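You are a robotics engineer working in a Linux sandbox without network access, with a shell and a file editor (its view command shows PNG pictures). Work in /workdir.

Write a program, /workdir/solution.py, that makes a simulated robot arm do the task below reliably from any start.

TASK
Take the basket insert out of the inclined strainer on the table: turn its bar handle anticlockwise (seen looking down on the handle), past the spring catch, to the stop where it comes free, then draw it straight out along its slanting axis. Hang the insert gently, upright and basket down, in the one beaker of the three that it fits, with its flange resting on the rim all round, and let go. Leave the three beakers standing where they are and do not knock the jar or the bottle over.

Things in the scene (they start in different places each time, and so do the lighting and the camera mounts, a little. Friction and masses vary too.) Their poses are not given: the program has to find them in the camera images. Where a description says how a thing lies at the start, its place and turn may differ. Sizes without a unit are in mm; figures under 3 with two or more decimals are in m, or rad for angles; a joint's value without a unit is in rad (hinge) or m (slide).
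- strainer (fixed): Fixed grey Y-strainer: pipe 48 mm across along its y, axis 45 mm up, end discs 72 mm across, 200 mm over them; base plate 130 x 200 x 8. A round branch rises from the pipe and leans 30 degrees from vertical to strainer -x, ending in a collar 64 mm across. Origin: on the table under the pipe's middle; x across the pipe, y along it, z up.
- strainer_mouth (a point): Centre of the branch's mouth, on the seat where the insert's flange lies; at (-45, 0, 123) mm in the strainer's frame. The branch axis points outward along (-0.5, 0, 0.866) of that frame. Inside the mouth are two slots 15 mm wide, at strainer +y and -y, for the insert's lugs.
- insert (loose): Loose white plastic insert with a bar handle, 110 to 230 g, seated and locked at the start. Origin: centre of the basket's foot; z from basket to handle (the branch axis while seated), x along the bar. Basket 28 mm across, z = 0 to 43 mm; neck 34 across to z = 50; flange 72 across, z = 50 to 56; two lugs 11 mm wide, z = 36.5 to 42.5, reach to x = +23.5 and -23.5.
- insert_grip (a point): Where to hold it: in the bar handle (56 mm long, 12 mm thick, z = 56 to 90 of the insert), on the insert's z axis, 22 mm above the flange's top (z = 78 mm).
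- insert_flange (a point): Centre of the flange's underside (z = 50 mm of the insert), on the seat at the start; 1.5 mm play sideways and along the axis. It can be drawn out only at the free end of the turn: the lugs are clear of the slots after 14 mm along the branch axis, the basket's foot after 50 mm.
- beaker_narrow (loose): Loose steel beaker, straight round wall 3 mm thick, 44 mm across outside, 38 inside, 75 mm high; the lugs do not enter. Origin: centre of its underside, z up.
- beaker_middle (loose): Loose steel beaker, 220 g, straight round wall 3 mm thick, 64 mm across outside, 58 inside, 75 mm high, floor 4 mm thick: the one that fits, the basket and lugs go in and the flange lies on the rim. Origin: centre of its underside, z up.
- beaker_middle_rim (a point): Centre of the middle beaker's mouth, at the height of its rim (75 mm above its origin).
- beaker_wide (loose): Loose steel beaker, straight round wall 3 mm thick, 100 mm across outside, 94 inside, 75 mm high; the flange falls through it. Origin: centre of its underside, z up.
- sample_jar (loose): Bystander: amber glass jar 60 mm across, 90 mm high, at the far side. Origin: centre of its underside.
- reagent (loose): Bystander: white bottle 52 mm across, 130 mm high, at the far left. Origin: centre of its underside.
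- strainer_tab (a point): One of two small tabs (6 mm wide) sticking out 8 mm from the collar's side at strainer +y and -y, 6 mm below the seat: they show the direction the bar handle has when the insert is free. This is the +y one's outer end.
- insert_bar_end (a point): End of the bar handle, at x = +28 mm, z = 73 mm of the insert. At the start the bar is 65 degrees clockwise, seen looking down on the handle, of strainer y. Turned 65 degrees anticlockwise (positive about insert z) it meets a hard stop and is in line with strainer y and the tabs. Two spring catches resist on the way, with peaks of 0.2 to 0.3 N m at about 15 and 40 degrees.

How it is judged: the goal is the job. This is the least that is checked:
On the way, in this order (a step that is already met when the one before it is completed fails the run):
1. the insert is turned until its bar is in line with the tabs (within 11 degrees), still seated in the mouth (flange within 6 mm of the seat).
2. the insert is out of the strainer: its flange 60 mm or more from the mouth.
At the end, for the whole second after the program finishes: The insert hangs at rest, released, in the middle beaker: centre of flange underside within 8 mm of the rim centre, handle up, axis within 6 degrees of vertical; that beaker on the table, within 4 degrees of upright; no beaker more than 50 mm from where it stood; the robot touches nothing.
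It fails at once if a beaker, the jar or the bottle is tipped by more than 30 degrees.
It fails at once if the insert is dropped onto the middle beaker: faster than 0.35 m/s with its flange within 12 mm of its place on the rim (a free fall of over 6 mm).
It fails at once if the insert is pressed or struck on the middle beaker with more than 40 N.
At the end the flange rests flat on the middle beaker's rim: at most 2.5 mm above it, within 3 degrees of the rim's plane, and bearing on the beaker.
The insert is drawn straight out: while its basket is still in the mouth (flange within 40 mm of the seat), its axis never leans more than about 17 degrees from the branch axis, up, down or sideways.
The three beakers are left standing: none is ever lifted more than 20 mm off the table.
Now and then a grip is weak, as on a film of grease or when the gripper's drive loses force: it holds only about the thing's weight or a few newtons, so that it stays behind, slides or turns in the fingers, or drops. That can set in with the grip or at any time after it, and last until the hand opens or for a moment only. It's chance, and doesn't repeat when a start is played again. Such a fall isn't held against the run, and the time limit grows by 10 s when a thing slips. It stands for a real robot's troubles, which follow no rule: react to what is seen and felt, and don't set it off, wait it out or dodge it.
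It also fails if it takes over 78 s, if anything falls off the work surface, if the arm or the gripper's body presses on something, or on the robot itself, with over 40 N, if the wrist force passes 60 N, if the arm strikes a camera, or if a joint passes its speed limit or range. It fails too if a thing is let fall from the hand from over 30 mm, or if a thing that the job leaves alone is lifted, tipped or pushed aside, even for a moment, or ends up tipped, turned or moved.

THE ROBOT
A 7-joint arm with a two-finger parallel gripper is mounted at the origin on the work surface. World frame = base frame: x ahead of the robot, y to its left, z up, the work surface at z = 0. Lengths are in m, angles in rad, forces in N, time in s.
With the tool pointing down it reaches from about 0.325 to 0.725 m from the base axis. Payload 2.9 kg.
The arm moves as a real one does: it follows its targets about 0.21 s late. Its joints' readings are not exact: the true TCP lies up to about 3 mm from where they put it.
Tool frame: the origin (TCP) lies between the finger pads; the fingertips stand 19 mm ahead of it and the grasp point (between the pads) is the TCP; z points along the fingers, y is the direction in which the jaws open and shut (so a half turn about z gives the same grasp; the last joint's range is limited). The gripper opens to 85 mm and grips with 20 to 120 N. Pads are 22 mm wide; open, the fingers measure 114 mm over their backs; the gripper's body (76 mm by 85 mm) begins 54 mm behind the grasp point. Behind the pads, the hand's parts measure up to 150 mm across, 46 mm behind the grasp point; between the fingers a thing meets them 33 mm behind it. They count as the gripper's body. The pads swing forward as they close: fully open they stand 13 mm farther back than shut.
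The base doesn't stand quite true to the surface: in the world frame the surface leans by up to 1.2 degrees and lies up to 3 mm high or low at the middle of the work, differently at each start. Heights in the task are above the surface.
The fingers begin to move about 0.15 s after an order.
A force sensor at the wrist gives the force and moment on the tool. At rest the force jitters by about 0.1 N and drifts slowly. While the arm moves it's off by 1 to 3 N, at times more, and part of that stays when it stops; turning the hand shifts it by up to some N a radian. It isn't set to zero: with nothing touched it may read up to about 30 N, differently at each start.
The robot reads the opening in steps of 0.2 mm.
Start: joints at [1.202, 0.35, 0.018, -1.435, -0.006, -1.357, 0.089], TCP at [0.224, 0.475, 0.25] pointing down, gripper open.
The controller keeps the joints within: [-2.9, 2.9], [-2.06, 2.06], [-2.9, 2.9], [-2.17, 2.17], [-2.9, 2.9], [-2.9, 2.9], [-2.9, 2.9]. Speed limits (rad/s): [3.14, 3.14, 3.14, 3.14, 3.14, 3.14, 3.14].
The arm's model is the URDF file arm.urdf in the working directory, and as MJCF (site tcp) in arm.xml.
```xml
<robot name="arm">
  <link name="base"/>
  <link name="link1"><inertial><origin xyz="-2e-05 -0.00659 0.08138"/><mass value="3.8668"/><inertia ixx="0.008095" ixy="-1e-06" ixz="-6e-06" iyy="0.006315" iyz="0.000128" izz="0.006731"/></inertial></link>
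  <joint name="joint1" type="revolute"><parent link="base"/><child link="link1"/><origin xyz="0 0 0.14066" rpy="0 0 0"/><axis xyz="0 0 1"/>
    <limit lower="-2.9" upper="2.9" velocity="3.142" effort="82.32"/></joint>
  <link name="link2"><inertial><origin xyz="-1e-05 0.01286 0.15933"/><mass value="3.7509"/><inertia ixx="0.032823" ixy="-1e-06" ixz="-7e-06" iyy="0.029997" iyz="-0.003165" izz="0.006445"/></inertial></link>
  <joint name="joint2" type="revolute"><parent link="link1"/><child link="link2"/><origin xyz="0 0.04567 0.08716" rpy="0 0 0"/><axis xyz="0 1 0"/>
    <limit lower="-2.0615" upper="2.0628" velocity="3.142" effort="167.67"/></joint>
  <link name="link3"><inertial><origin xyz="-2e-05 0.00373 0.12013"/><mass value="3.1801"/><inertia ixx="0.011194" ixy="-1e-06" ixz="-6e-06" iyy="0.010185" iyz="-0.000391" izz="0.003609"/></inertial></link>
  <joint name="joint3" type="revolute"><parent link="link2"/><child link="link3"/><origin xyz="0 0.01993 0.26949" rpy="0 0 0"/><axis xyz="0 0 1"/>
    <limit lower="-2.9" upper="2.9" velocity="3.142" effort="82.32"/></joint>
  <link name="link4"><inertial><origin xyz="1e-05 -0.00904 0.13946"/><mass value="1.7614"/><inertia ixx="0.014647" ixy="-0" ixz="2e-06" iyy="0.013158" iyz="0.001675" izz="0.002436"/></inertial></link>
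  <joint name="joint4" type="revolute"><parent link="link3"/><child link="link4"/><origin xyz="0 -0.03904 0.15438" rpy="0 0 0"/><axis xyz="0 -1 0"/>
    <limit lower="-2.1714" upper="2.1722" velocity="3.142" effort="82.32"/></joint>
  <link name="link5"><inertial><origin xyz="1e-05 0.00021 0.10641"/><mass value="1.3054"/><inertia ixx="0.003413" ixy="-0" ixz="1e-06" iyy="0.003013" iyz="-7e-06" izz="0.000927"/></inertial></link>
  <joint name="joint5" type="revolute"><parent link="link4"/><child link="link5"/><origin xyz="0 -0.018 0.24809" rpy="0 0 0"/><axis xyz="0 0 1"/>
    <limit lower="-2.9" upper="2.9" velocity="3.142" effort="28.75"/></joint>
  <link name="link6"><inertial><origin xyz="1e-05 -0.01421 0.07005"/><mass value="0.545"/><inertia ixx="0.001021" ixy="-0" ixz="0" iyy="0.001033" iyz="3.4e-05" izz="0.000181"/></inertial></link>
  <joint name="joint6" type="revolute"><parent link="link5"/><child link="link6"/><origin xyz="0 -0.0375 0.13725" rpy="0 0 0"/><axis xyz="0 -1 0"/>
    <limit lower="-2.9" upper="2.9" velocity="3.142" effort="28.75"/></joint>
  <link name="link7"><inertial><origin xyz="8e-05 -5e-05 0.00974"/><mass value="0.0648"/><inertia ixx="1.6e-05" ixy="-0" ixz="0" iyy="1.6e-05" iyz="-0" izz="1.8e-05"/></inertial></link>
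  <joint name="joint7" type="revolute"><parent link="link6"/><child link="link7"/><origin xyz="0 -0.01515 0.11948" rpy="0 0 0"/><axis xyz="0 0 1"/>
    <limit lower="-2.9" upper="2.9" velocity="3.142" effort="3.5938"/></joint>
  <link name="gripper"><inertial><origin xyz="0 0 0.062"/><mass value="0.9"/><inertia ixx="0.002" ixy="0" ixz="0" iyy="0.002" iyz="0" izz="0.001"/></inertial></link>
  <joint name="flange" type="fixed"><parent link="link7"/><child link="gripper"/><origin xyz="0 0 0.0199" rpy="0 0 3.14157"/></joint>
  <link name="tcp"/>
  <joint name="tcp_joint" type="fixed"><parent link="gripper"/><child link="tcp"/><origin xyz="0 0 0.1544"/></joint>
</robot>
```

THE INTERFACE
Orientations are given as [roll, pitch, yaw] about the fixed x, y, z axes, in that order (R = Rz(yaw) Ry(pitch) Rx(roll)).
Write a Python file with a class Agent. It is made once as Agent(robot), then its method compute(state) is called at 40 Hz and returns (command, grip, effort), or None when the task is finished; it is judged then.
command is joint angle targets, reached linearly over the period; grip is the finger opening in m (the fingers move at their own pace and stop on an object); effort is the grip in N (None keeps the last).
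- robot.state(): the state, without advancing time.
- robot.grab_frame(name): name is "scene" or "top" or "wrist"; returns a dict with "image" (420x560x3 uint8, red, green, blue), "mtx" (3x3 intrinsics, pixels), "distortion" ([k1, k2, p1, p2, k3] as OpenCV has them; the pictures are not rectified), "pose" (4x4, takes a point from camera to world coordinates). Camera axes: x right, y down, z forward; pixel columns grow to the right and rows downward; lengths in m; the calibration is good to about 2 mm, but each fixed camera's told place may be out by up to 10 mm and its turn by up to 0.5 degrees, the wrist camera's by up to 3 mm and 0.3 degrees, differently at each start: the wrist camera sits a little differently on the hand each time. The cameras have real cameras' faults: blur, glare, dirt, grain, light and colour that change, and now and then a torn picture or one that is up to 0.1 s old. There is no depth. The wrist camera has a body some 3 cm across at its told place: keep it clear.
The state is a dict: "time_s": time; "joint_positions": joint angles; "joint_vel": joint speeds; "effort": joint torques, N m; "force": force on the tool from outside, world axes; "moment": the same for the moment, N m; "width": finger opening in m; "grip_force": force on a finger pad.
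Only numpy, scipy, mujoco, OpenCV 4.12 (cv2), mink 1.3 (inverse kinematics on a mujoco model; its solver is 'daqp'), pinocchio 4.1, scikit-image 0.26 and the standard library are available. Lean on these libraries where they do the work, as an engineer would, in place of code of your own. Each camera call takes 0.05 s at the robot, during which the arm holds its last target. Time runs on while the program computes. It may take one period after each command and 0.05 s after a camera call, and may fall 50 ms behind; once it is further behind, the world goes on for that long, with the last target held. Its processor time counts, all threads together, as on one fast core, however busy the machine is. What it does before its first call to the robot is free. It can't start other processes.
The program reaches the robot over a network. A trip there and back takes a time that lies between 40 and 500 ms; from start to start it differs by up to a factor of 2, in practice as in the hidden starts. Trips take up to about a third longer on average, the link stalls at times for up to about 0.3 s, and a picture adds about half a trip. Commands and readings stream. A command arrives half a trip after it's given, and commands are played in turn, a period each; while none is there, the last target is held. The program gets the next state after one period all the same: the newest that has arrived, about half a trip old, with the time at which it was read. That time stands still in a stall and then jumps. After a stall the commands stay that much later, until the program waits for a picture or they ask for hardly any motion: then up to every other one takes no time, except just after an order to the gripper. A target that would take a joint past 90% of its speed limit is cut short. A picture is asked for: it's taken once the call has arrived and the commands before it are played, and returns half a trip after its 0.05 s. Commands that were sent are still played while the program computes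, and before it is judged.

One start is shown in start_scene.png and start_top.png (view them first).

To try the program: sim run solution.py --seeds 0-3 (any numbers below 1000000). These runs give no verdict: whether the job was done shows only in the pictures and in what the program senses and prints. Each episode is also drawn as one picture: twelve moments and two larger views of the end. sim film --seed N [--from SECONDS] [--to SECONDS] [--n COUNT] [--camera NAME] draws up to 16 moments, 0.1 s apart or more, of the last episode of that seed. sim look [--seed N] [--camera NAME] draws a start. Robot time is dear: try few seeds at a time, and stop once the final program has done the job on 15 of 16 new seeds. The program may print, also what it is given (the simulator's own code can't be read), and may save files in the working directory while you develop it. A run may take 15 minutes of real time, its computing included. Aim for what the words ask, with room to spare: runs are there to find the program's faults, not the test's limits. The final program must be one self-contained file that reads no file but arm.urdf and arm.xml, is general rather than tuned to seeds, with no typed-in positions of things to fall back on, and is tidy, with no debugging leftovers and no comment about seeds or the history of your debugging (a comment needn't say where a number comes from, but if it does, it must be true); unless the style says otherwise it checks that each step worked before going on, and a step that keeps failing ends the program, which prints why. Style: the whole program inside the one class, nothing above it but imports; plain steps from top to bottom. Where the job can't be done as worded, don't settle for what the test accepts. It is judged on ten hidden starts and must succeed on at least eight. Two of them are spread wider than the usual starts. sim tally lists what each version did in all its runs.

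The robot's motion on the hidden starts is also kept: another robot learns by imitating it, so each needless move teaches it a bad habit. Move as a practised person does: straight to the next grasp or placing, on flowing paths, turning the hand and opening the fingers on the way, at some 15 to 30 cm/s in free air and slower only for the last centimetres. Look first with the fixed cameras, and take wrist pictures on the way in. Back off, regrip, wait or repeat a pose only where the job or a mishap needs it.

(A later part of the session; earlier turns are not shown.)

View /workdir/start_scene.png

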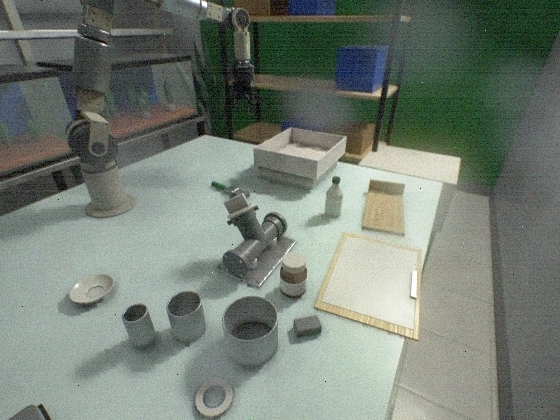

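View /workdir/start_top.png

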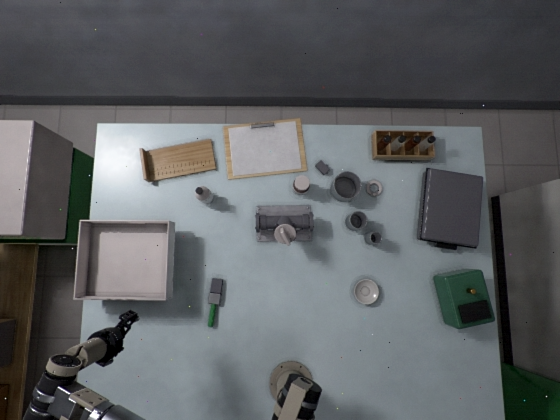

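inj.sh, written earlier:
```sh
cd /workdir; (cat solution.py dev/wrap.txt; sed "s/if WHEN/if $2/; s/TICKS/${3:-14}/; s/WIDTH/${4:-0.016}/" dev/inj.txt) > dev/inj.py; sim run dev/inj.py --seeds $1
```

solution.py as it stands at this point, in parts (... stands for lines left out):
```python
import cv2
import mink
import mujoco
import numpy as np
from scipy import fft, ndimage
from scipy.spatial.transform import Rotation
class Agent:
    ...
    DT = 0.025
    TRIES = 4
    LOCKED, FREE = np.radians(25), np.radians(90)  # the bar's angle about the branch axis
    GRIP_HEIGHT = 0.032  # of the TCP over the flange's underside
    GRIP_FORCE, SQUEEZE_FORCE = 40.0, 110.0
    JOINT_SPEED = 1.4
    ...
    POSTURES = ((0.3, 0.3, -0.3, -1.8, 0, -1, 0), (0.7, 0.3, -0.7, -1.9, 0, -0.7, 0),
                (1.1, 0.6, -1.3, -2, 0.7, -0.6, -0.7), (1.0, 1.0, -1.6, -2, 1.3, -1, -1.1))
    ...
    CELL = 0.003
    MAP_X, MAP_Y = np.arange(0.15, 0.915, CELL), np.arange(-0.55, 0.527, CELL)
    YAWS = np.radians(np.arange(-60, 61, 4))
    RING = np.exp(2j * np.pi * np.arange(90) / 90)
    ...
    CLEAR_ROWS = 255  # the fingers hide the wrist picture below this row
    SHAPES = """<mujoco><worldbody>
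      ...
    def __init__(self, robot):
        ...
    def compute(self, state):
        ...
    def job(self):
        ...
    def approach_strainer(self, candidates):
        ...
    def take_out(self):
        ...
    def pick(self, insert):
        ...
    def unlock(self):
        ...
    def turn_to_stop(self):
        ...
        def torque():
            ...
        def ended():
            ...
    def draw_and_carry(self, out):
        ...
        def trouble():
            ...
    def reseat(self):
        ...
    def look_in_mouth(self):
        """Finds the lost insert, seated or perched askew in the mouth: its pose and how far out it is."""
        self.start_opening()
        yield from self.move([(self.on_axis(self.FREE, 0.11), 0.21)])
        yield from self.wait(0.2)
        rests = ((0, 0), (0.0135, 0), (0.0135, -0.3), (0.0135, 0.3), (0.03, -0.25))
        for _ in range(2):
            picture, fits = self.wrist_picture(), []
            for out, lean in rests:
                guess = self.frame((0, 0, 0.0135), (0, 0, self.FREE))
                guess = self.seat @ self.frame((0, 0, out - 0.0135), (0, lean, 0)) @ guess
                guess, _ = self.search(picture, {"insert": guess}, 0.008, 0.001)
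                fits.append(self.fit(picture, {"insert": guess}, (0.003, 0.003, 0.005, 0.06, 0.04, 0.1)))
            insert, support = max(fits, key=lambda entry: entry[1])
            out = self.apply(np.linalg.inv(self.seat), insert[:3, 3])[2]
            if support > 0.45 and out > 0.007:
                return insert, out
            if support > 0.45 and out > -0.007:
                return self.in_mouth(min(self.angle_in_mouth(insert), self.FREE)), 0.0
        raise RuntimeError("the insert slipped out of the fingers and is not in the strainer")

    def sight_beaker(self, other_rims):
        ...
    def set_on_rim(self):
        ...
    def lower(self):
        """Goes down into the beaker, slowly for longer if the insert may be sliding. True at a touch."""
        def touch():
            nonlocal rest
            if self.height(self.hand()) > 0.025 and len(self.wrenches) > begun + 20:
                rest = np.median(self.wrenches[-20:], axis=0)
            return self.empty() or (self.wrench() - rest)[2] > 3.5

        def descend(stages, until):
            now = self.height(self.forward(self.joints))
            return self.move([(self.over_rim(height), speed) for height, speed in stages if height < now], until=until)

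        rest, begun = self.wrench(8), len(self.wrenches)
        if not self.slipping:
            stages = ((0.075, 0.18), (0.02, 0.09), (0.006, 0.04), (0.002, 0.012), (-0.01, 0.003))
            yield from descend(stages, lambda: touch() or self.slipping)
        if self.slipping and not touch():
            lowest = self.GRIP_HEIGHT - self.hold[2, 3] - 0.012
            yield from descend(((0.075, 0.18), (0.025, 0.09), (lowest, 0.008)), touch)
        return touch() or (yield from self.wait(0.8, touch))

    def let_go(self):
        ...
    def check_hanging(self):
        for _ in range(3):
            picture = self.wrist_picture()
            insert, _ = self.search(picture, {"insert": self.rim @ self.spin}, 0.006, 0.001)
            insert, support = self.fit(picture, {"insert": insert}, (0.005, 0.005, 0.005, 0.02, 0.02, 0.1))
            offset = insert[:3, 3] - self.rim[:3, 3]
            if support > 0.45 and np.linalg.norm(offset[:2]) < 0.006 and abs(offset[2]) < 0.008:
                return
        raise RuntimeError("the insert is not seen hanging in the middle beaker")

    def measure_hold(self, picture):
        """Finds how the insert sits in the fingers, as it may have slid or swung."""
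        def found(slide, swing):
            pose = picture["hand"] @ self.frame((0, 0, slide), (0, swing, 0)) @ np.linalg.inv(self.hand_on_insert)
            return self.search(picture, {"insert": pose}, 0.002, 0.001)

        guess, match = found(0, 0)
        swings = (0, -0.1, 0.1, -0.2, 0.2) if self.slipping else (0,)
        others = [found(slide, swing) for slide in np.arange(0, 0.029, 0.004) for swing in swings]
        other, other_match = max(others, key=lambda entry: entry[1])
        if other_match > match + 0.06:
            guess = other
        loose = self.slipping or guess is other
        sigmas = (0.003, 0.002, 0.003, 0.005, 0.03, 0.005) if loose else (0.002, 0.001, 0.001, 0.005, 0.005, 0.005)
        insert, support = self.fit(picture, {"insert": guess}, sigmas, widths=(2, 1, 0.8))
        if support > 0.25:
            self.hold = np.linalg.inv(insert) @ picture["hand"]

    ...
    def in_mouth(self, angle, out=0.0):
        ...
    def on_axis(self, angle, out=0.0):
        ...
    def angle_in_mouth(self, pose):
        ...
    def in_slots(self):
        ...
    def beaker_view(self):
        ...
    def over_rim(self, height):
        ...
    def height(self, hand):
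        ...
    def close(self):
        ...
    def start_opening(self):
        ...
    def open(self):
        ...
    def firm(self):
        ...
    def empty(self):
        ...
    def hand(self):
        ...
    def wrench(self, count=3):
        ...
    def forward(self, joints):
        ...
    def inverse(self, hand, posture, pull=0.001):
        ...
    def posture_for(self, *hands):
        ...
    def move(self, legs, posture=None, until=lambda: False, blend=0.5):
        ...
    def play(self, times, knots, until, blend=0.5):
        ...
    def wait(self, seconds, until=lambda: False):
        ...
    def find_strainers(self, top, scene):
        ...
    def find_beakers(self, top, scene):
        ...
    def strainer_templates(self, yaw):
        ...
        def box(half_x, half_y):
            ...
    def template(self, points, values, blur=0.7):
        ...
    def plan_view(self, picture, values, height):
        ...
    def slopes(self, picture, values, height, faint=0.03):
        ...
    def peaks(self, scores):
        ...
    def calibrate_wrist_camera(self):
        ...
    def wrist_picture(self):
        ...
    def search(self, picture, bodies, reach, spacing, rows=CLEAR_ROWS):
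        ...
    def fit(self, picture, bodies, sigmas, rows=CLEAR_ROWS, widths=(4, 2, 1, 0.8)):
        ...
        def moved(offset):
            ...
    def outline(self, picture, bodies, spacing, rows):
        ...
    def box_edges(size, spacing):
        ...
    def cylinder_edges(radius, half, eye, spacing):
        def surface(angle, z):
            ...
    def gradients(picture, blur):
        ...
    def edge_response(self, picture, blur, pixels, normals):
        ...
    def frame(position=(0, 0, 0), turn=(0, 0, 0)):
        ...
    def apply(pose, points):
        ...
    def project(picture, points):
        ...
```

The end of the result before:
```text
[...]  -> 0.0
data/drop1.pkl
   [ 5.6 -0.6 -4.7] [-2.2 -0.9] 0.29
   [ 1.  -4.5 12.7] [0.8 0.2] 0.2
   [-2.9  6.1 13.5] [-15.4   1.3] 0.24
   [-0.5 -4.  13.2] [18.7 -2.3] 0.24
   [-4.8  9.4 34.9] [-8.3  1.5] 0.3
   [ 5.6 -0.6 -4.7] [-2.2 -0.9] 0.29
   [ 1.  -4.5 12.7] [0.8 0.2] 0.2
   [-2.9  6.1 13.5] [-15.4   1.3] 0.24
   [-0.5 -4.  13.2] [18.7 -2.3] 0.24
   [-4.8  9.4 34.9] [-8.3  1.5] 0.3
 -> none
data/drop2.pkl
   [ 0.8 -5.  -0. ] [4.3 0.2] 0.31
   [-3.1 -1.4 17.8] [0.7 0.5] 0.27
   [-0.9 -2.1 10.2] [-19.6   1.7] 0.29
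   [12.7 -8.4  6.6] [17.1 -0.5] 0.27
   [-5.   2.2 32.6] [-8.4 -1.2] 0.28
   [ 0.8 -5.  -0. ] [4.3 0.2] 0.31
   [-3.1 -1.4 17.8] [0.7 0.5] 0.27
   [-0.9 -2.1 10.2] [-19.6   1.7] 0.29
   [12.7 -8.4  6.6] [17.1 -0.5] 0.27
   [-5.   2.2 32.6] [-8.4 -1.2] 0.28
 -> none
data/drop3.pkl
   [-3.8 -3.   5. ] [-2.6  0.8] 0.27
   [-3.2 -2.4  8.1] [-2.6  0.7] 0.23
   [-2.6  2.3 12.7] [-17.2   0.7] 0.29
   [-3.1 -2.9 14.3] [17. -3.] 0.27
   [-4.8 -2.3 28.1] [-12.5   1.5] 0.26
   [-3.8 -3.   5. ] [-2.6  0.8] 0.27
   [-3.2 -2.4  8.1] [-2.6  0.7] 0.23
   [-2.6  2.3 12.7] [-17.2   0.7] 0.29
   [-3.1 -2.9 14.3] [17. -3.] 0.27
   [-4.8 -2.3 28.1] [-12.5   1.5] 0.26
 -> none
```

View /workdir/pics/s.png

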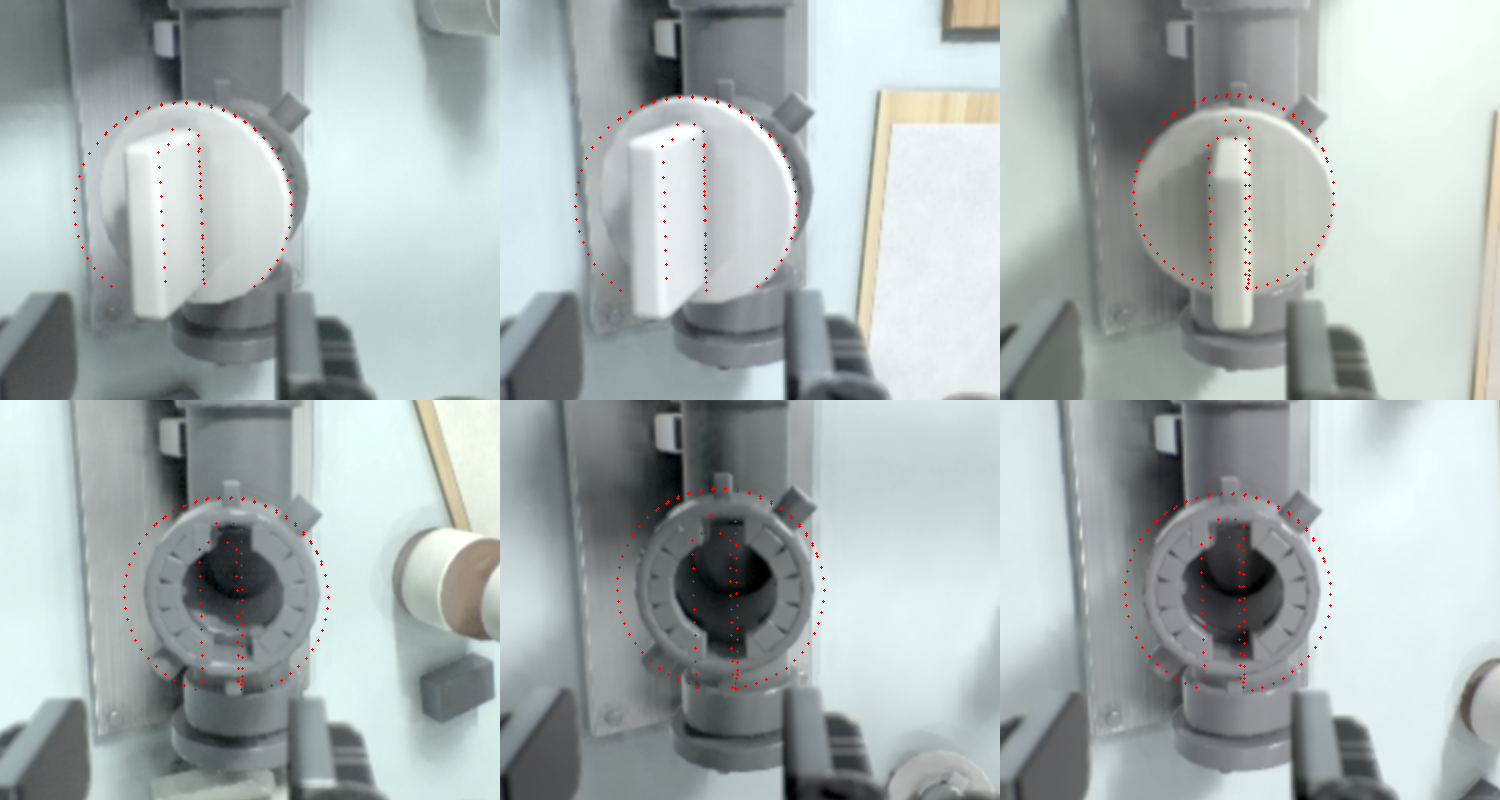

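```bash
cd /workdir/dev; python - <<'E'
s=open('e5.py').read()
a=s.index("of=a.fit");b=s.index("    im=big")
s=s[:a]+'''best=[]
    for out in(0,.007,.0135,.02,.027):
        row=[]
        for lean in np.arange(-.6,.31,.1):
            G,m=a.search(pic,{'insert':a.seat@a.frame((0,0,out-.0135),(0,lean,0))@a.frame((0,0,.0135),(0,0,a.FREE))},.007,.001);row.append(m*100);best.append((m,G))
        print('  ',out,np.int32(row))
    G=max(best,key=lambda e:e[0])[1];I,s=a.fit(pic,{'insert':G},(.003,.003,.004,.04,.03,.1),widths=(2,1,.8));D=np.linalg.inv(a.seat)@I;print('  ',D[:3,3]*1e3,np.degrees(D[:2,2]),round(s,2))
'''+s[b:]
open('e6.py','w').write(s)
E
python e6.py | head -30
```

View /workdir/pics/s.png

```text
data/mouth0.pk
   0 [67 69 71 68 59 53 46 52 48 39]
   0.007 [67 74 71 75 60 61 49 51 49 43]
   0.0135 [62 70 68 72 68 60 57 51 52 47]
   0.02 [63 67 70 67 71 59 64 52 52 48]
   0.027 [62 71 69 67 69 60 62 54 51 46]
   [-7.8 -1.9 13.7] [-16.1   0.4] 0.59
data/mouth1.pk
   0 [66 69 67 66 60 64 51 54 50 44]
   0.007 [67 72 68 71 67 68 55 53 50 46]
   0.0135 [67 73 71 72 68 63 59 54 49 44]
   0.02 [66 70 74 71 70 64 63 54 54 45]
   0.027 [67 73 72 66 67 64 62 51 50 46]
   [-6.9  0.1 18.5] [-20.7  -1.5] 0.58
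data/r_-3.89_-6.50.pkl
   0 [36 37 49 62 65 68 80 81 65 59]
   0.007 [37 41 55 64 68 72 80 75 62 63]
   0.0135 [38 44 58 65 68 70 72 74 60 59]
   0.02 [38 45 60 65 64 62 69 72 58 58]
   0.027 [39 46 61 58 61 60 66 70 56 56]
   [-0.3 -3.7  0.1] [ 3.4 -0.4] 0.79
data/drop1.pkl
   0 [35 44 43 38 38 40 38 37 37 42]
   0.007 [38 42 41 39 37 40 36 38 37 39]
   0.0135 [35 41 41 39 38 38 35 36 37 37]
   0.02 [39 39 40 39 37 38 33 39 37 38]
   0.027 [38 38 39 37 38 40 35 38 36 38]
   [ 0.4  2.3 -6. ] [-25.2  -0.9] 0.24
data/drop2.pkl
   0 [38 46 45 42 41 41 39 37 37 36]
```

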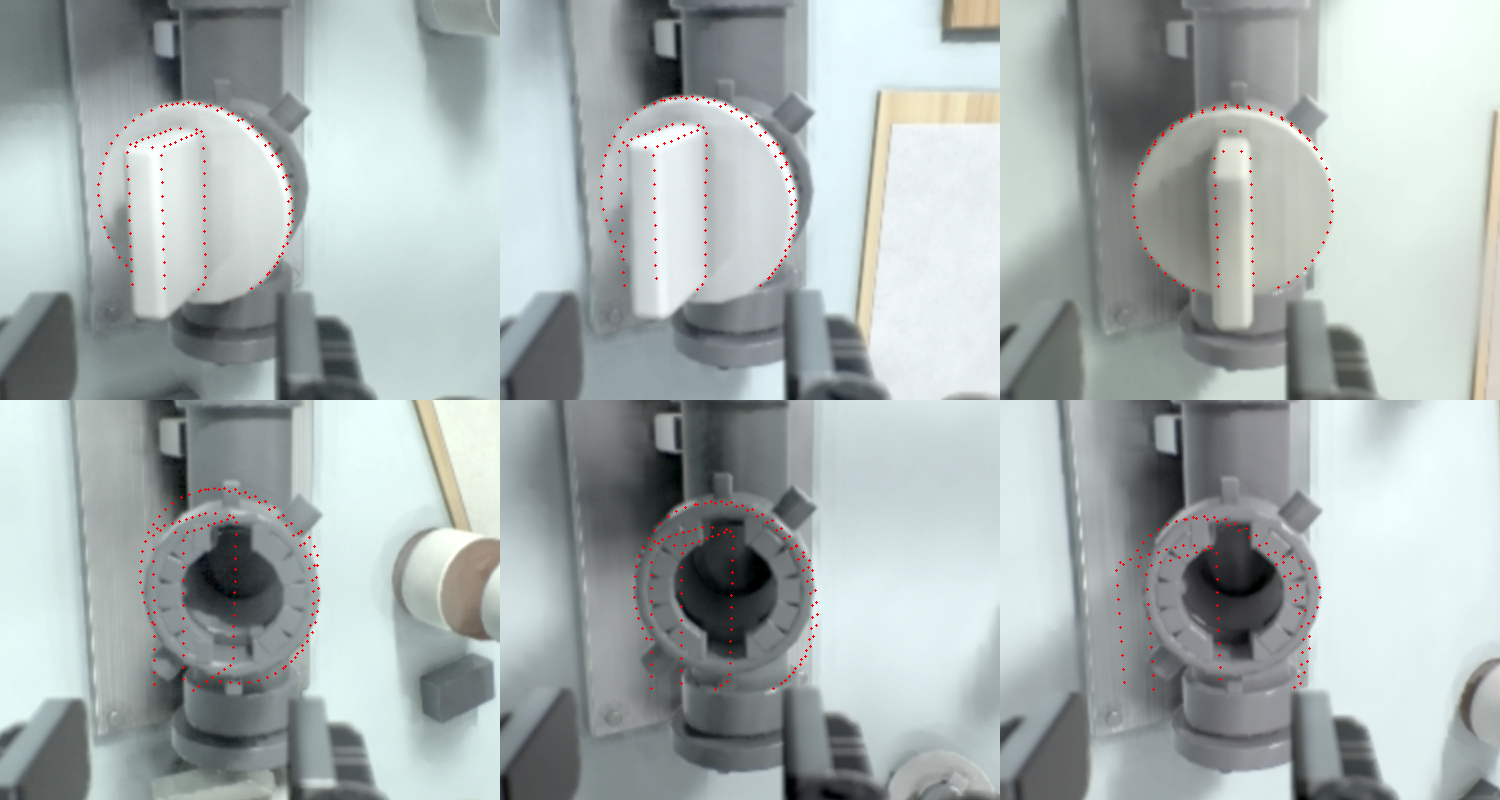

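```bash
cd /workdir; python - <<'E'
s=open('solution.py').read()
def between(a,b,new):
    global s
    i=s.index(a);j=s.index(b,i);s=s[:i]+new+s[j:]
between("        rests = ((0, 0)","            out = self.apply(np.linalg.inv(self.seat)",'''        # With its lugs on the collar it may tip downhill about them.
        on_lugs = self.frame((0, 0, 0.0135), (0, 0, self.FREE))
        rests = [self.in_mouth(self.FREE)] + [self.seat @ self.frame(turn=(0, lean, 0)) @ on_lugs for lean in (0, -0.28)]
        for _ in range(2):
            picture = self.wrist_picture()
            found = [self.search(picture, {"insert": pose}, 0.007, 0.001) for pose in rests]
            guess, _ = max(found, key=lambda entry: entry[1])
            insert, support = self.fit(picture, {"insert": guess}, (0.003, 0.003, 0.004, 0.03, 0.03, 0.1), widths=(2, 1, 0.8))
''')
s=s.replace("support > 0.45 and out >","support > 0.42 and out >")
open('solution.py','w').write(s)
E
f(){ echo "=== $2"; bash dev/inj.sh "$@" | grep -vE "pads|drawn|1 run|printed|pkl"; }
f 20 "d > .035" 22; f 19 "d > .006" 22; f 24 "d > .004" 20 0; f 25 "d > .06" 16
```

```text
=== d > .035
seed 20: ran (26.61 s, 0.5 s of it while the program computed)
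  peaks (forces smoothed over 0.04 s; joint_speed as a share of its limit): {'wrist_N': 38.54, 'joint_speed': 0.35}
    3.7 strainer [611.4 195.7  -5.8] [-0.8  1.2] 0.63
    8.8 turned True 92.5
    INJECT 9.6917
    The grip weakened at 10.2 s.
    12.4 insert [-6.9  0.5 17.5] [-15.9   0.5] 0.6
    19.1 insert [0.2 0.6 0.1] [-0.  -0.1] 0.55
    19.1 beaker [ 436.3 -288.7   77. ] [-0.1  0.3] 0.82
    22.7 touch True 1.0
    24.6 insert [-0.9  0.6 -0.3] [-0.7  0.2] 0.68
    Done: the insert hangs in the middle beaker.
=== d > .006
seed 19: ran (27.0 s, 0.66 s of it while the program computed)
  peaks (forces smoothed over 0.04 s; joint_speed as a share of its limit): {'wrist_N': 8.77, 'joint_speed': 0.52}
    3.0 strainer [448.  271.   -0.9] [-1.1  0. ] 0.58
    The grip weakened at 6.0 s.
    6.0 turned False 25.6
    10.1 turned True 92.1
    INJECT 10.5
    The grip weakened at 10.9 s.
    12.3 insert [-0.5 -0.9  0.2] [1.2 1. ] 0.8
    15.7 turned True 91.8
    18.9 insert [-1.2  0.6  0.7] [-0.1 -0.2] 0.52
    18.9 beaker [565.3 -49.   73.9] [-0.5 -0.1] 0.78
    23.4 touch True -1.6
    25.2 insert [-0.1  0.2 -3.2] [0.3 0.3] 0.8
    Done: the insert hangs in the middle beaker.
=== d > .004
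seed 24: ran (25.37 s, 0.48 s of it while the program computed)
  peaks (forces smoothed over 0.04 s; joint_speed as a share of its limit): {'wrist_N': 16.49, 'joint_speed': 0.44}
    3.6 strainer [509.4  60.9  -2.7] [-1.2 -0.2] 0.59
    8.6 turned True 92.1
    INJECT 8.9833
    The grip weakened at 9.0 s.
    12.4 turned True 92.9
    15.9 insert [-2.2  0.9 -0.1] [-0.  -0.1] 0.34
    15.9 beaker [ 566.6 -346.    68.1] [-0.4 -0.3] 0.76
    21.1 touch True -3.4
    23.1 insert [ 1.   0.2 -0.7] [0.1 1. ] 0.45
    23.1 insert [ 0.8  0.2 -0.8] [-0.1  1. ] 0.46
    Done: the insert hangs in the middle beaker.
=== d > .06
seed 25: ran (13.19 s, 0.34 s of it while the program computed)
  peaks (forces smoothed over 0.04 s; joint_speed as a share of its limit): {'wrist_N': 10.59, 'joint_speed': 0.38}
    2.9 strainer [528.6 194.1  -1.1] [0.7 0.9] 0.56
    7.5 turned True 92.3
    INJECT 8.55
    The grip weakened at 9.1 s.
    11.1 insert [-2.9 -0.6 14.8] [-16.    0.5] 0.24
    11.1 insert [-3.5 -0.7 14.1] [-16.3   1.3] 0.21
    Stopped: the insert slipped out of the fingers and is not in the strainer
```

```bash
cd /workdir; sed -i 's/(0.002, 0.012), (-0.01, 0.003))/(0.0015, 0.012), (-0.01, 0.0035))/; s/if support > 0.45 and np.linalg.norm(offset/if support > 0.38 and np.linalg.norm(offset/; s/(0.002, 0.001, 0.001, 0.005, 0.005, 0.005)/(0.002, 0.001, 0.0015, 0.005, 0.005, 0.005)/' solution.py; cp $(ls -t pics/film_*_25.png | head -1) pics/a.png; sed -n 78,425p solution.py; awk 'length>130' solution.py
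```

View /workdir/pics/a.png

```text
    def compute(self, state):
        self.state = state
        self.wrenches.append(np.r_[state["force"], state["moment"]])
        try:
            next(self.steps)
        except StopIteration:
            return None
        except RuntimeError as reason:
            print("Stopped:", reason)
            return None
        if self.gripping and not self.slipping and not self.firm():
            print(f"The grip weakened at {state['time_s']:.1f} s.")
            self.slipping = True
        if self.slipping and not self.in_slots():
            self.effort = self.SQUEEZE_FORCE
        return self.joints, self.opening, self.effort

    # The job

    def job(self):
        self.joints = np.array(self.state["joint_positions"])
        top, scene = self.robot.grab_frame("top"), self.robot.grab_frame("scene")
        self.calibrate_wrist_camera()
        self.rim, *other_rims = self.find_beakers(top, scene)
        yield from self.approach_strainer(self.find_strainers(top, scene))
        yield from self.take_out()
        yield from self.sight_beaker(other_rims)
        yield from self.set_on_rim()
        yield from self.let_go()
        self.check_hanging()
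        print("Done: the insert hangs in the middle beaker.")

    def approach_strainer(self, candidates):
        """Flies to a point on the branch axis and measures the strainer from there."""
        for guess in candidates:
            self.seat = guess @ self.seat_in_strainer
            view = self.on_axis(self.LOCKED, 0.1)
            posture = self.posture_for(self.on_axis(self.FREE), self.on_axis(self.LOCKED, 0.04), view)
            yield from self.move([(view, 0.27)], posture)
            yield from self.wait(0.15)
            for _ in range(2):
                picture = self.wrist_picture()
                strainer, _ = self.search(picture, {"strainer": guess}, 0.04, 0.002)
                strainer, support = self.fit(picture, {"strainer": strainer}, (0.01, 0.01, 0.005, 0.015, 0.015, 0.1))
                if support > 0.33:
                    self.strainer, self.seat = strainer, strainer @ self.seat_in_strainer
                    return
        raise RuntimeError("the wrist camera cannot make out the strainer")

    def take_out(self):
        """Grips, unlocks and draws the insert and carries it to the beaker, afresh if it slips."""
        out = 0.0
        yield from self.pick(self.in_mouth(self.LOCKED))
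        for _ in range(self.TRIES):
            if out == 0:
                yield from self.unlock()
            if (yield from self.draw_and_carry(out)):
                return
            if not self.empty():
                yield from self.reseat()
                continue
            insert, out = yield from self.look_in_mouth()
            yield from self.pick(insert)
        raise RuntimeError("the insert does not come out of the strainer")

    def pick(self, insert):
        """Comes down the insert's axis and grips the bar."""
        self.start_opening()
        legs = [(insert @ self.frame((0, 0, out)) @ self.hand_on_insert, speed)
                for out, speed in ((0.05, 0.18), (0.012, 0.12), (0, 0.05))]
        rest = self.wrench()
        if (yield from self.move(legs, until=lambda: np.linalg.norm((self.wrench() - rest)[:3]) > 15)):
            yield from self.move([(self.hand() @ self.frame((0, 0, -0.03)), 0.1)])
            raise RuntimeError("the hand met something on its way to the bar")
        self.unloaded = self.wrench(8)
        yield from self.close()

    def unlock(self):
        """Turns the bar to its stop, taking a fresh hold if the grip gives way."""
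        for _ in range(self.TRIES):
            if (yield from self.turn_to_stop()):
                return
            angle = self.angle_in_mouth(self.forward(self.joints))
            yield from self.wait(0.8, lambda: self.angle_in_mouth(self.hand()) > angle - 0.02)
            # A bar that lags behind the hand prises the pads apart.
            lags = np.linspace(0, 0.9, 10)
            lag = np.interp(self.state["width"], 0.012 / np.cos(lags) + 0.022 * np.tan(lags), lags)
            yield from self.open()
            yield from self.move([(self.on_axis(np.clip(angle - lag, self.LOCKED, self.FREE)), 0.08)])
            yield from self.close()
        raise RuntimeError("the insert does not turn to its stop")

    def turn_to_stop(self):
        """Rolls the last joint over the catches. True once the stop is felt with a sound grip."""
        def torque():
            return -self.wrench()[3:] @ self.seat[:3, 2]

        def ended():
            nonlocal friction
            if self.angle_in_mouth(self.hand()) < self.FREE - 0.06:
                friction = torque()
            return self.slipping or torque() > friction + 0.15

        friction = torque()
        start = self.angle_in_mouth(self.forward(self.joints))
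        angles = np.maximum(start, [start, self.FREE - 0.02, self.FREE + 0.045, self.FREE + 0.14])
        times = np.r_[0, np.cumsum(np.diff(angles) / (1.0, 0.3, 0.05) + 1e-3)]
        knots = self.joints - np.outer(angles - start, np.eye(7)[6])
        felt = (yield from self.play(times, knots, ended)) or (yield from self.wait(0.8, ended))
        return felt and not self.slipping

    def draw_and_carry(self, out):
        """Draws the insert, now `out` from its seat, along the branch axis and flows on to the beaker.

        False if it is lost, or if the grip weakens while its lugs are still in their slots."""
        def trouble():
            if (self.unloaded - self.wrench())[:3] @ self.seat[:3, 2] > 30:
                raise RuntimeError("the insert jams in the strainer")
            return self.empty() or (self.slipping and self.in_slots())

        clear = self.on_axis(self.FREE, 0.105)
        way = self.rim[:3, 3] - clear[:3, 3]
        # The hand turns so that its camera has the beaker beside the flange as it comes up.
        self.spin = self.frame(turn=(0, 0, max(np.arctan2(way[1], way[0]) + 1.3, -0.6)))
        legs = [(self.on_axis(self.FREE + 0.02, out + 0.003), 0.03), (self.on_axis(self.FREE, out + 0.016), 0.04),
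                (clear, 0.12), (self.beaker_view(), 0.26)]
        return not (yield from self.move(legs, self.posture_for(self.beaker_view()), trouble))

    def reseat(self):
        """Sets the insert back on its seat and takes a fresh hold of it."""
        grasp = [(self.on_axis(self.FREE), 0.01)]
        yield from self.move(grasp, until=lambda: (self.wrench() - self.unloaded)[:3] @ self.seat[:3, 2] > 6)
        yield from self.open()
        yield from self.move(grasp)
        yield from self.close()

    def look_in_mouth(self):
        """Finds the lost insert, seated or perched askew in the mouth: its pose and how far out it is."""
        self.start_opening()
        yield from self.move([(self.on_axis(self.FREE, 0.11), 0.21)])
        yield from self.wait(0.2)
        # With its lugs on the collar it may tip downhill about them.
        on_lugs = self.frame((0, 0, 0.0135), (0, 0, self.FREE))
        rests = [self.in_mouth(self.FREE)] + [self.seat @ self.frame(turn=(0, lean, 0)) @ on_lugs for lean in (0, -0.28)]
        for _ in range(2):
            picture = self.wrist_picture()
            found = [self.search(picture, {"insert": pose}, 0.007, 0.001) for pose in rests]
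            guess, _ = max(found, key=lambda entry: entry[1])
            insert, support = self.fit(picture, {"insert": guess}, (0.003, 0.003, 0.004, 0.03, 0.03, 0.1), widths=(2, 1, 0.8))
            out = self.apply(np.linalg.inv(self.seat), insert[:3, 3])[2]
            if support > 0.42 and out > 0.007:
                return insert, out
            if support > 0.42 and out > -0.007:
                return self.in_mouth(min(self.angle_in_mouth(insert), self.FREE)), 0.0
        raise RuntimeError("the insert slipped out of the fingers and is not in the strainer")

    def sight_beaker(self, other_rims):
        """Measures the held insert and the beaker in one picture, so that the camera's errors cancel."""
        up = self.strainer[:3, 2]
        while True:
            yield from self.wait(0.2)
            guess = self.frame((0, 0, 0.075 - (self.rim[:3, 3] - self.strainer[:3, 3]) @ up)) @ self.rim
            for _ in range(3):
                picture = self.wrist_picture()
                self.measure_hold(picture)
                insert = picture["hand"] @ np.linalg.inv(self.hold)
                rim, _ = self.search(picture, {"beaker": guess, "insert": insert}, 0.04, 0.0015)
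                rim, support = self.fit(picture, {"beaker": rim, "insert": insert}, (0.01, 0.01, 0.006, 0.008, 0.008, 1e-4))
                if support > 0.47:
                    self.rim = rim
                    return
            if not other_rims:
                raise RuntimeError("the wrist camera cannot make out the middle beaker")
            self.rim, *other_rims = other_rims
            yield from self.move([(self.beaker_view(), 0.25)], self.posture_for(self.beaker_view()))

    def set_on_rim(self):
        """Lowers the insert until its flange bears on the rim, or until it has slid out of the fingers."""
        for _ in range(self.TRIES):
            felt = yield from self.lower()
            if self.empty():
                return
            if felt:
                # Unloaded, the arm does not spring onto the flange when the fingers open.
                hand = self.hand()
                yield from self.move([(self.frame((0, 0, 0.0005)) @ hand, 0.05)], blend=0.15)
                if self.height(hand) > 0.006:
                    self.measure_hold(self.wrist_picture())
                if self.height(hand) < 0.007:
                    return
            yield from self.move([(self.over_rim(0.08), 0.15), (self.beaker_view(), 0.18)])
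            yield from self.sight_beaker([])
        raise RuntimeError("the flange cannot be set on the middle beaker's rim")

    def lower(self):
        """Goes down into the beaker, slowly for longer if the insert may be sliding. True at a touch."""
        def touch():
            nonlocal rest
            if self.height(self.hand()) > 0.025 and len(self.wrenches) > begun + 20:
                rest = np.median(self.wrenches[-20:], axis=0)
            return self.empty() or (self.wrench() - rest)[2] > 3.5

        def descend(stages, until):
            now = self.height(self.forward(self.joints))
            return self.move([(self.over_rim(height), speed) for height, speed in stages if height < now], until=until)

        rest, begun = self.wrench(8), len(self.wrenches)
        if not self.slipping:
            stages = ((0.075, 0.18), (0.02, 0.09), (0.006, 0.04), (0.0015, 0.012), (-0.01, 0.0035))
            yield from descend(stages, lambda: touch() or self.slipping)
        if self.slipping and not touch():
            lowest = self.GRIP_HEIGHT - self.hold[2, 3] - 0.012
            yield from descend(((0.075, 0.18), (0.025, 0.09), (lowest, 0.008)), touch)
        return touch() or (yield from self.wait(0.8, touch))

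    def let_go(self):
        yield from self.open()
        yield from self.move([(self.rim @ self.frame((0, 0, 0.085)) @ self.spin @ self.hand_on_insert, 0.16)])
        yield from self.wait(0.1)

    def check_hanging(self):
        for _ in range(3):
            picture = self.wrist_picture()
            insert, _ = self.search(picture, {"insert": self.rim @ self.spin}, 0.006, 0.001)
            insert, support = self.fit(picture, {"insert": insert}, (0.005, 0.005, 0.005, 0.02, 0.02, 0.1))
            offset = insert[:3, 3] - self.rim[:3, 3]
            if support > 0.38 and np.linalg.norm(offset[:2]) < 0.006 and abs(offset[2]) < 0.008:
                return
        raise RuntimeError("the insert is not seen hanging in the middle beaker")

    def measure_hold(self, picture):
        """Finds how the insert sits in the fingers, as it may have slid or swung."""
        def found(slide, swing):
            pose = picture["hand"] @ self.frame((0, 0, slide), (0, swing, 0)) @ np.linalg.inv(self.hand_on_insert)
            return self.search(picture, {"insert": pose}, 0.002, 0.001)

        guess, match = found(0, 0)
        swings = (0, -0.1, 0.1, -0.2, 0.2) if self.slipping else (0,)
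        others = [found(slide, swing) for slide in np.arange(0, 0.029, 0.004) for swing in swings]
        other, other_match = max(others, key=lambda entry: entry[1])
        if other_match > match + 0.06:
            guess = other
        loose = self.slipping or guess is other
        sigmas = (0.003, 0.002, 0.003, 0.005, 0.03, 0.005) if loose else (0.002, 0.001, 0.0015, 0.005, 0.005, 0.005)
        insert, support = self.fit(picture, {"insert": guess}, sigmas, widths=(2, 1, 0.8))
        if support > 0.25:
            self.hold = np.linalg.inv(insert) @ picture["hand"]

    # Places

    def in_mouth(self, angle, out=0.0):
        """The insert's pose on the branch axis, turned by `angle` and drawn `out`."""
        return self.seat @ self.frame((0, 0, out), (0, 0, angle))

    def on_axis(self, angle, out=0.0):
        return self.in_mouth(angle, out) @ self.hand_on_insert

    def angle_in_mouth(self, pose):
        bar = pose[:3, 0] @ self.seat[:3, :3]
        return np.arctan2(bar[1], bar[0])

    def in_slots(self):
        """Whether the hand's target still leaves the insert's lugs inside the mouth."""
        return np.linalg.norm(self.forward(self.joints)[:3, 3] - self.on_axis(self.FREE)[:3, 3]) < 0.011

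    def beaker_view(self):
        """Hand pose short of the beaker, from which the flange does not hide the rim."""
        return self.rim @ self.spin @ self.frame((-0.02, 0.056, 0.135)) @ self.hand_on_insert

    def over_rim(self, height):
        """Hand pose that puts the held flange this high over the rim."""
        return self.rim @ self.frame((0, 0, height)) @ self.spin @ self.hold

    def height(self, hand):
        """Height of the held flange over the rim at this hand pose."""
        return (np.linalg.inv(self.rim) @ hand @ np.linalg.inv(self.hold))[2, 3]

    # Fingers and senses

    def close(self):
        for _ in range(self.TRIES):
            self.opening = 0.0
            yield from self.wait(2.0, lambda: self.state["width"] < 0.014)
            if self.firm() or (yield from self.wait(0.4, self.firm)):
                self.gripping, self.hold = True, self.hand_on_insert
                return
            print(f"No firm grip at {self.state['time_s']:.1f} s: gripping again.")
            yield from self.open()
        raise RuntimeError("the fingers get no firm hold of the bar")

    def start_opening(self):
        self.opening, self.effort = 0.042, self.GRIP_FORCE
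        self.gripping = self.slipping = False

    def open(self):
        self.start_opening()
        if not (yield from self.wait(2.5, lambda: self.state["width"] > 0.026 and self.state["grip_force"] < 1)):
            raise RuntimeError("the fingers do not open")

    def firm(self):
        return 0.009 < self.state["width"] < 0.014 and self.state["grip_force"] > 0.85 * self.GRIP_FORCE

    def empty(self):
        return self.state["width"] < 0.007

    def hand(self):
        return self.forward(self.state["joint_positions"])

    def wrench(self, count=3):
        return np.mean(self.wrenches[-count:], axis=0)

    # Motion

    def forward(self, joints):
        self.arm.update(joints)
        return self.arm.get_transform_frame_to_world("tcp", "site").as_matrix()

    def inverse(self, hand, posture, pull=0.001):
        """Joints for this hand pose near `posture`; a greater pull trades the pose for the posture."""
        self.arm.update(posture)
        self.hand_task.set_target(mink.SE3.from_matrix(hand))
        self.posture_task.set_target(posture)
        self.posture_task.set_cost(pull * np.array([1, 2, 1, 1, 0.7, 1, 0.05]))
        for count in range(30):
            settling = count >= 10
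            self.posture_task.gain = 0.0 if settling else 0.7
            tasks = [self.hand_task, self.posture_task]
            change = mink.solve_ik(self.arm, tasks, 1.0, "daqp", 1e-3 if settling else 1e-5, limits=self.limits)
            self.arm.integrate_inplace(change / max(1.0, np.abs(change).max() / 0.3), 1.0)
            if np.abs(change).max() < 0.004:
                break
        return self.arm.q

    def posture_for(self, *hands):
        """Joints for the last of these hand poses, with the elbow no farther aside than all of them need.

        Close to the base the elbow runs out of range unless it is swung to the left."""
        bearing = np.arctan2(hands[0][1, 3], hands[0][0, 3])
        roll = (bearing - np.arctan2(hands[0][1, 0], hands[0][0, 0]) + np.pi) % (2 * np.pi) - np.pi
        options = []
        for posture in self.POSTURES:
            joints = np.clip(np.add(posture, (bearing, 0, 0, 0, 0, 0, roll)), -2.8, 2.8)
            room = np.inf
            for hand in hands:
                joints = self.inverse(hand, joints)
                miss = np.linalg.norm(self.forward(joints) - hand)
                room = min(room, (self.arm.model.jnt_range[:, 1] - np.abs(joints)).min() - 10 * miss)
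            options.append((room, joints))
```

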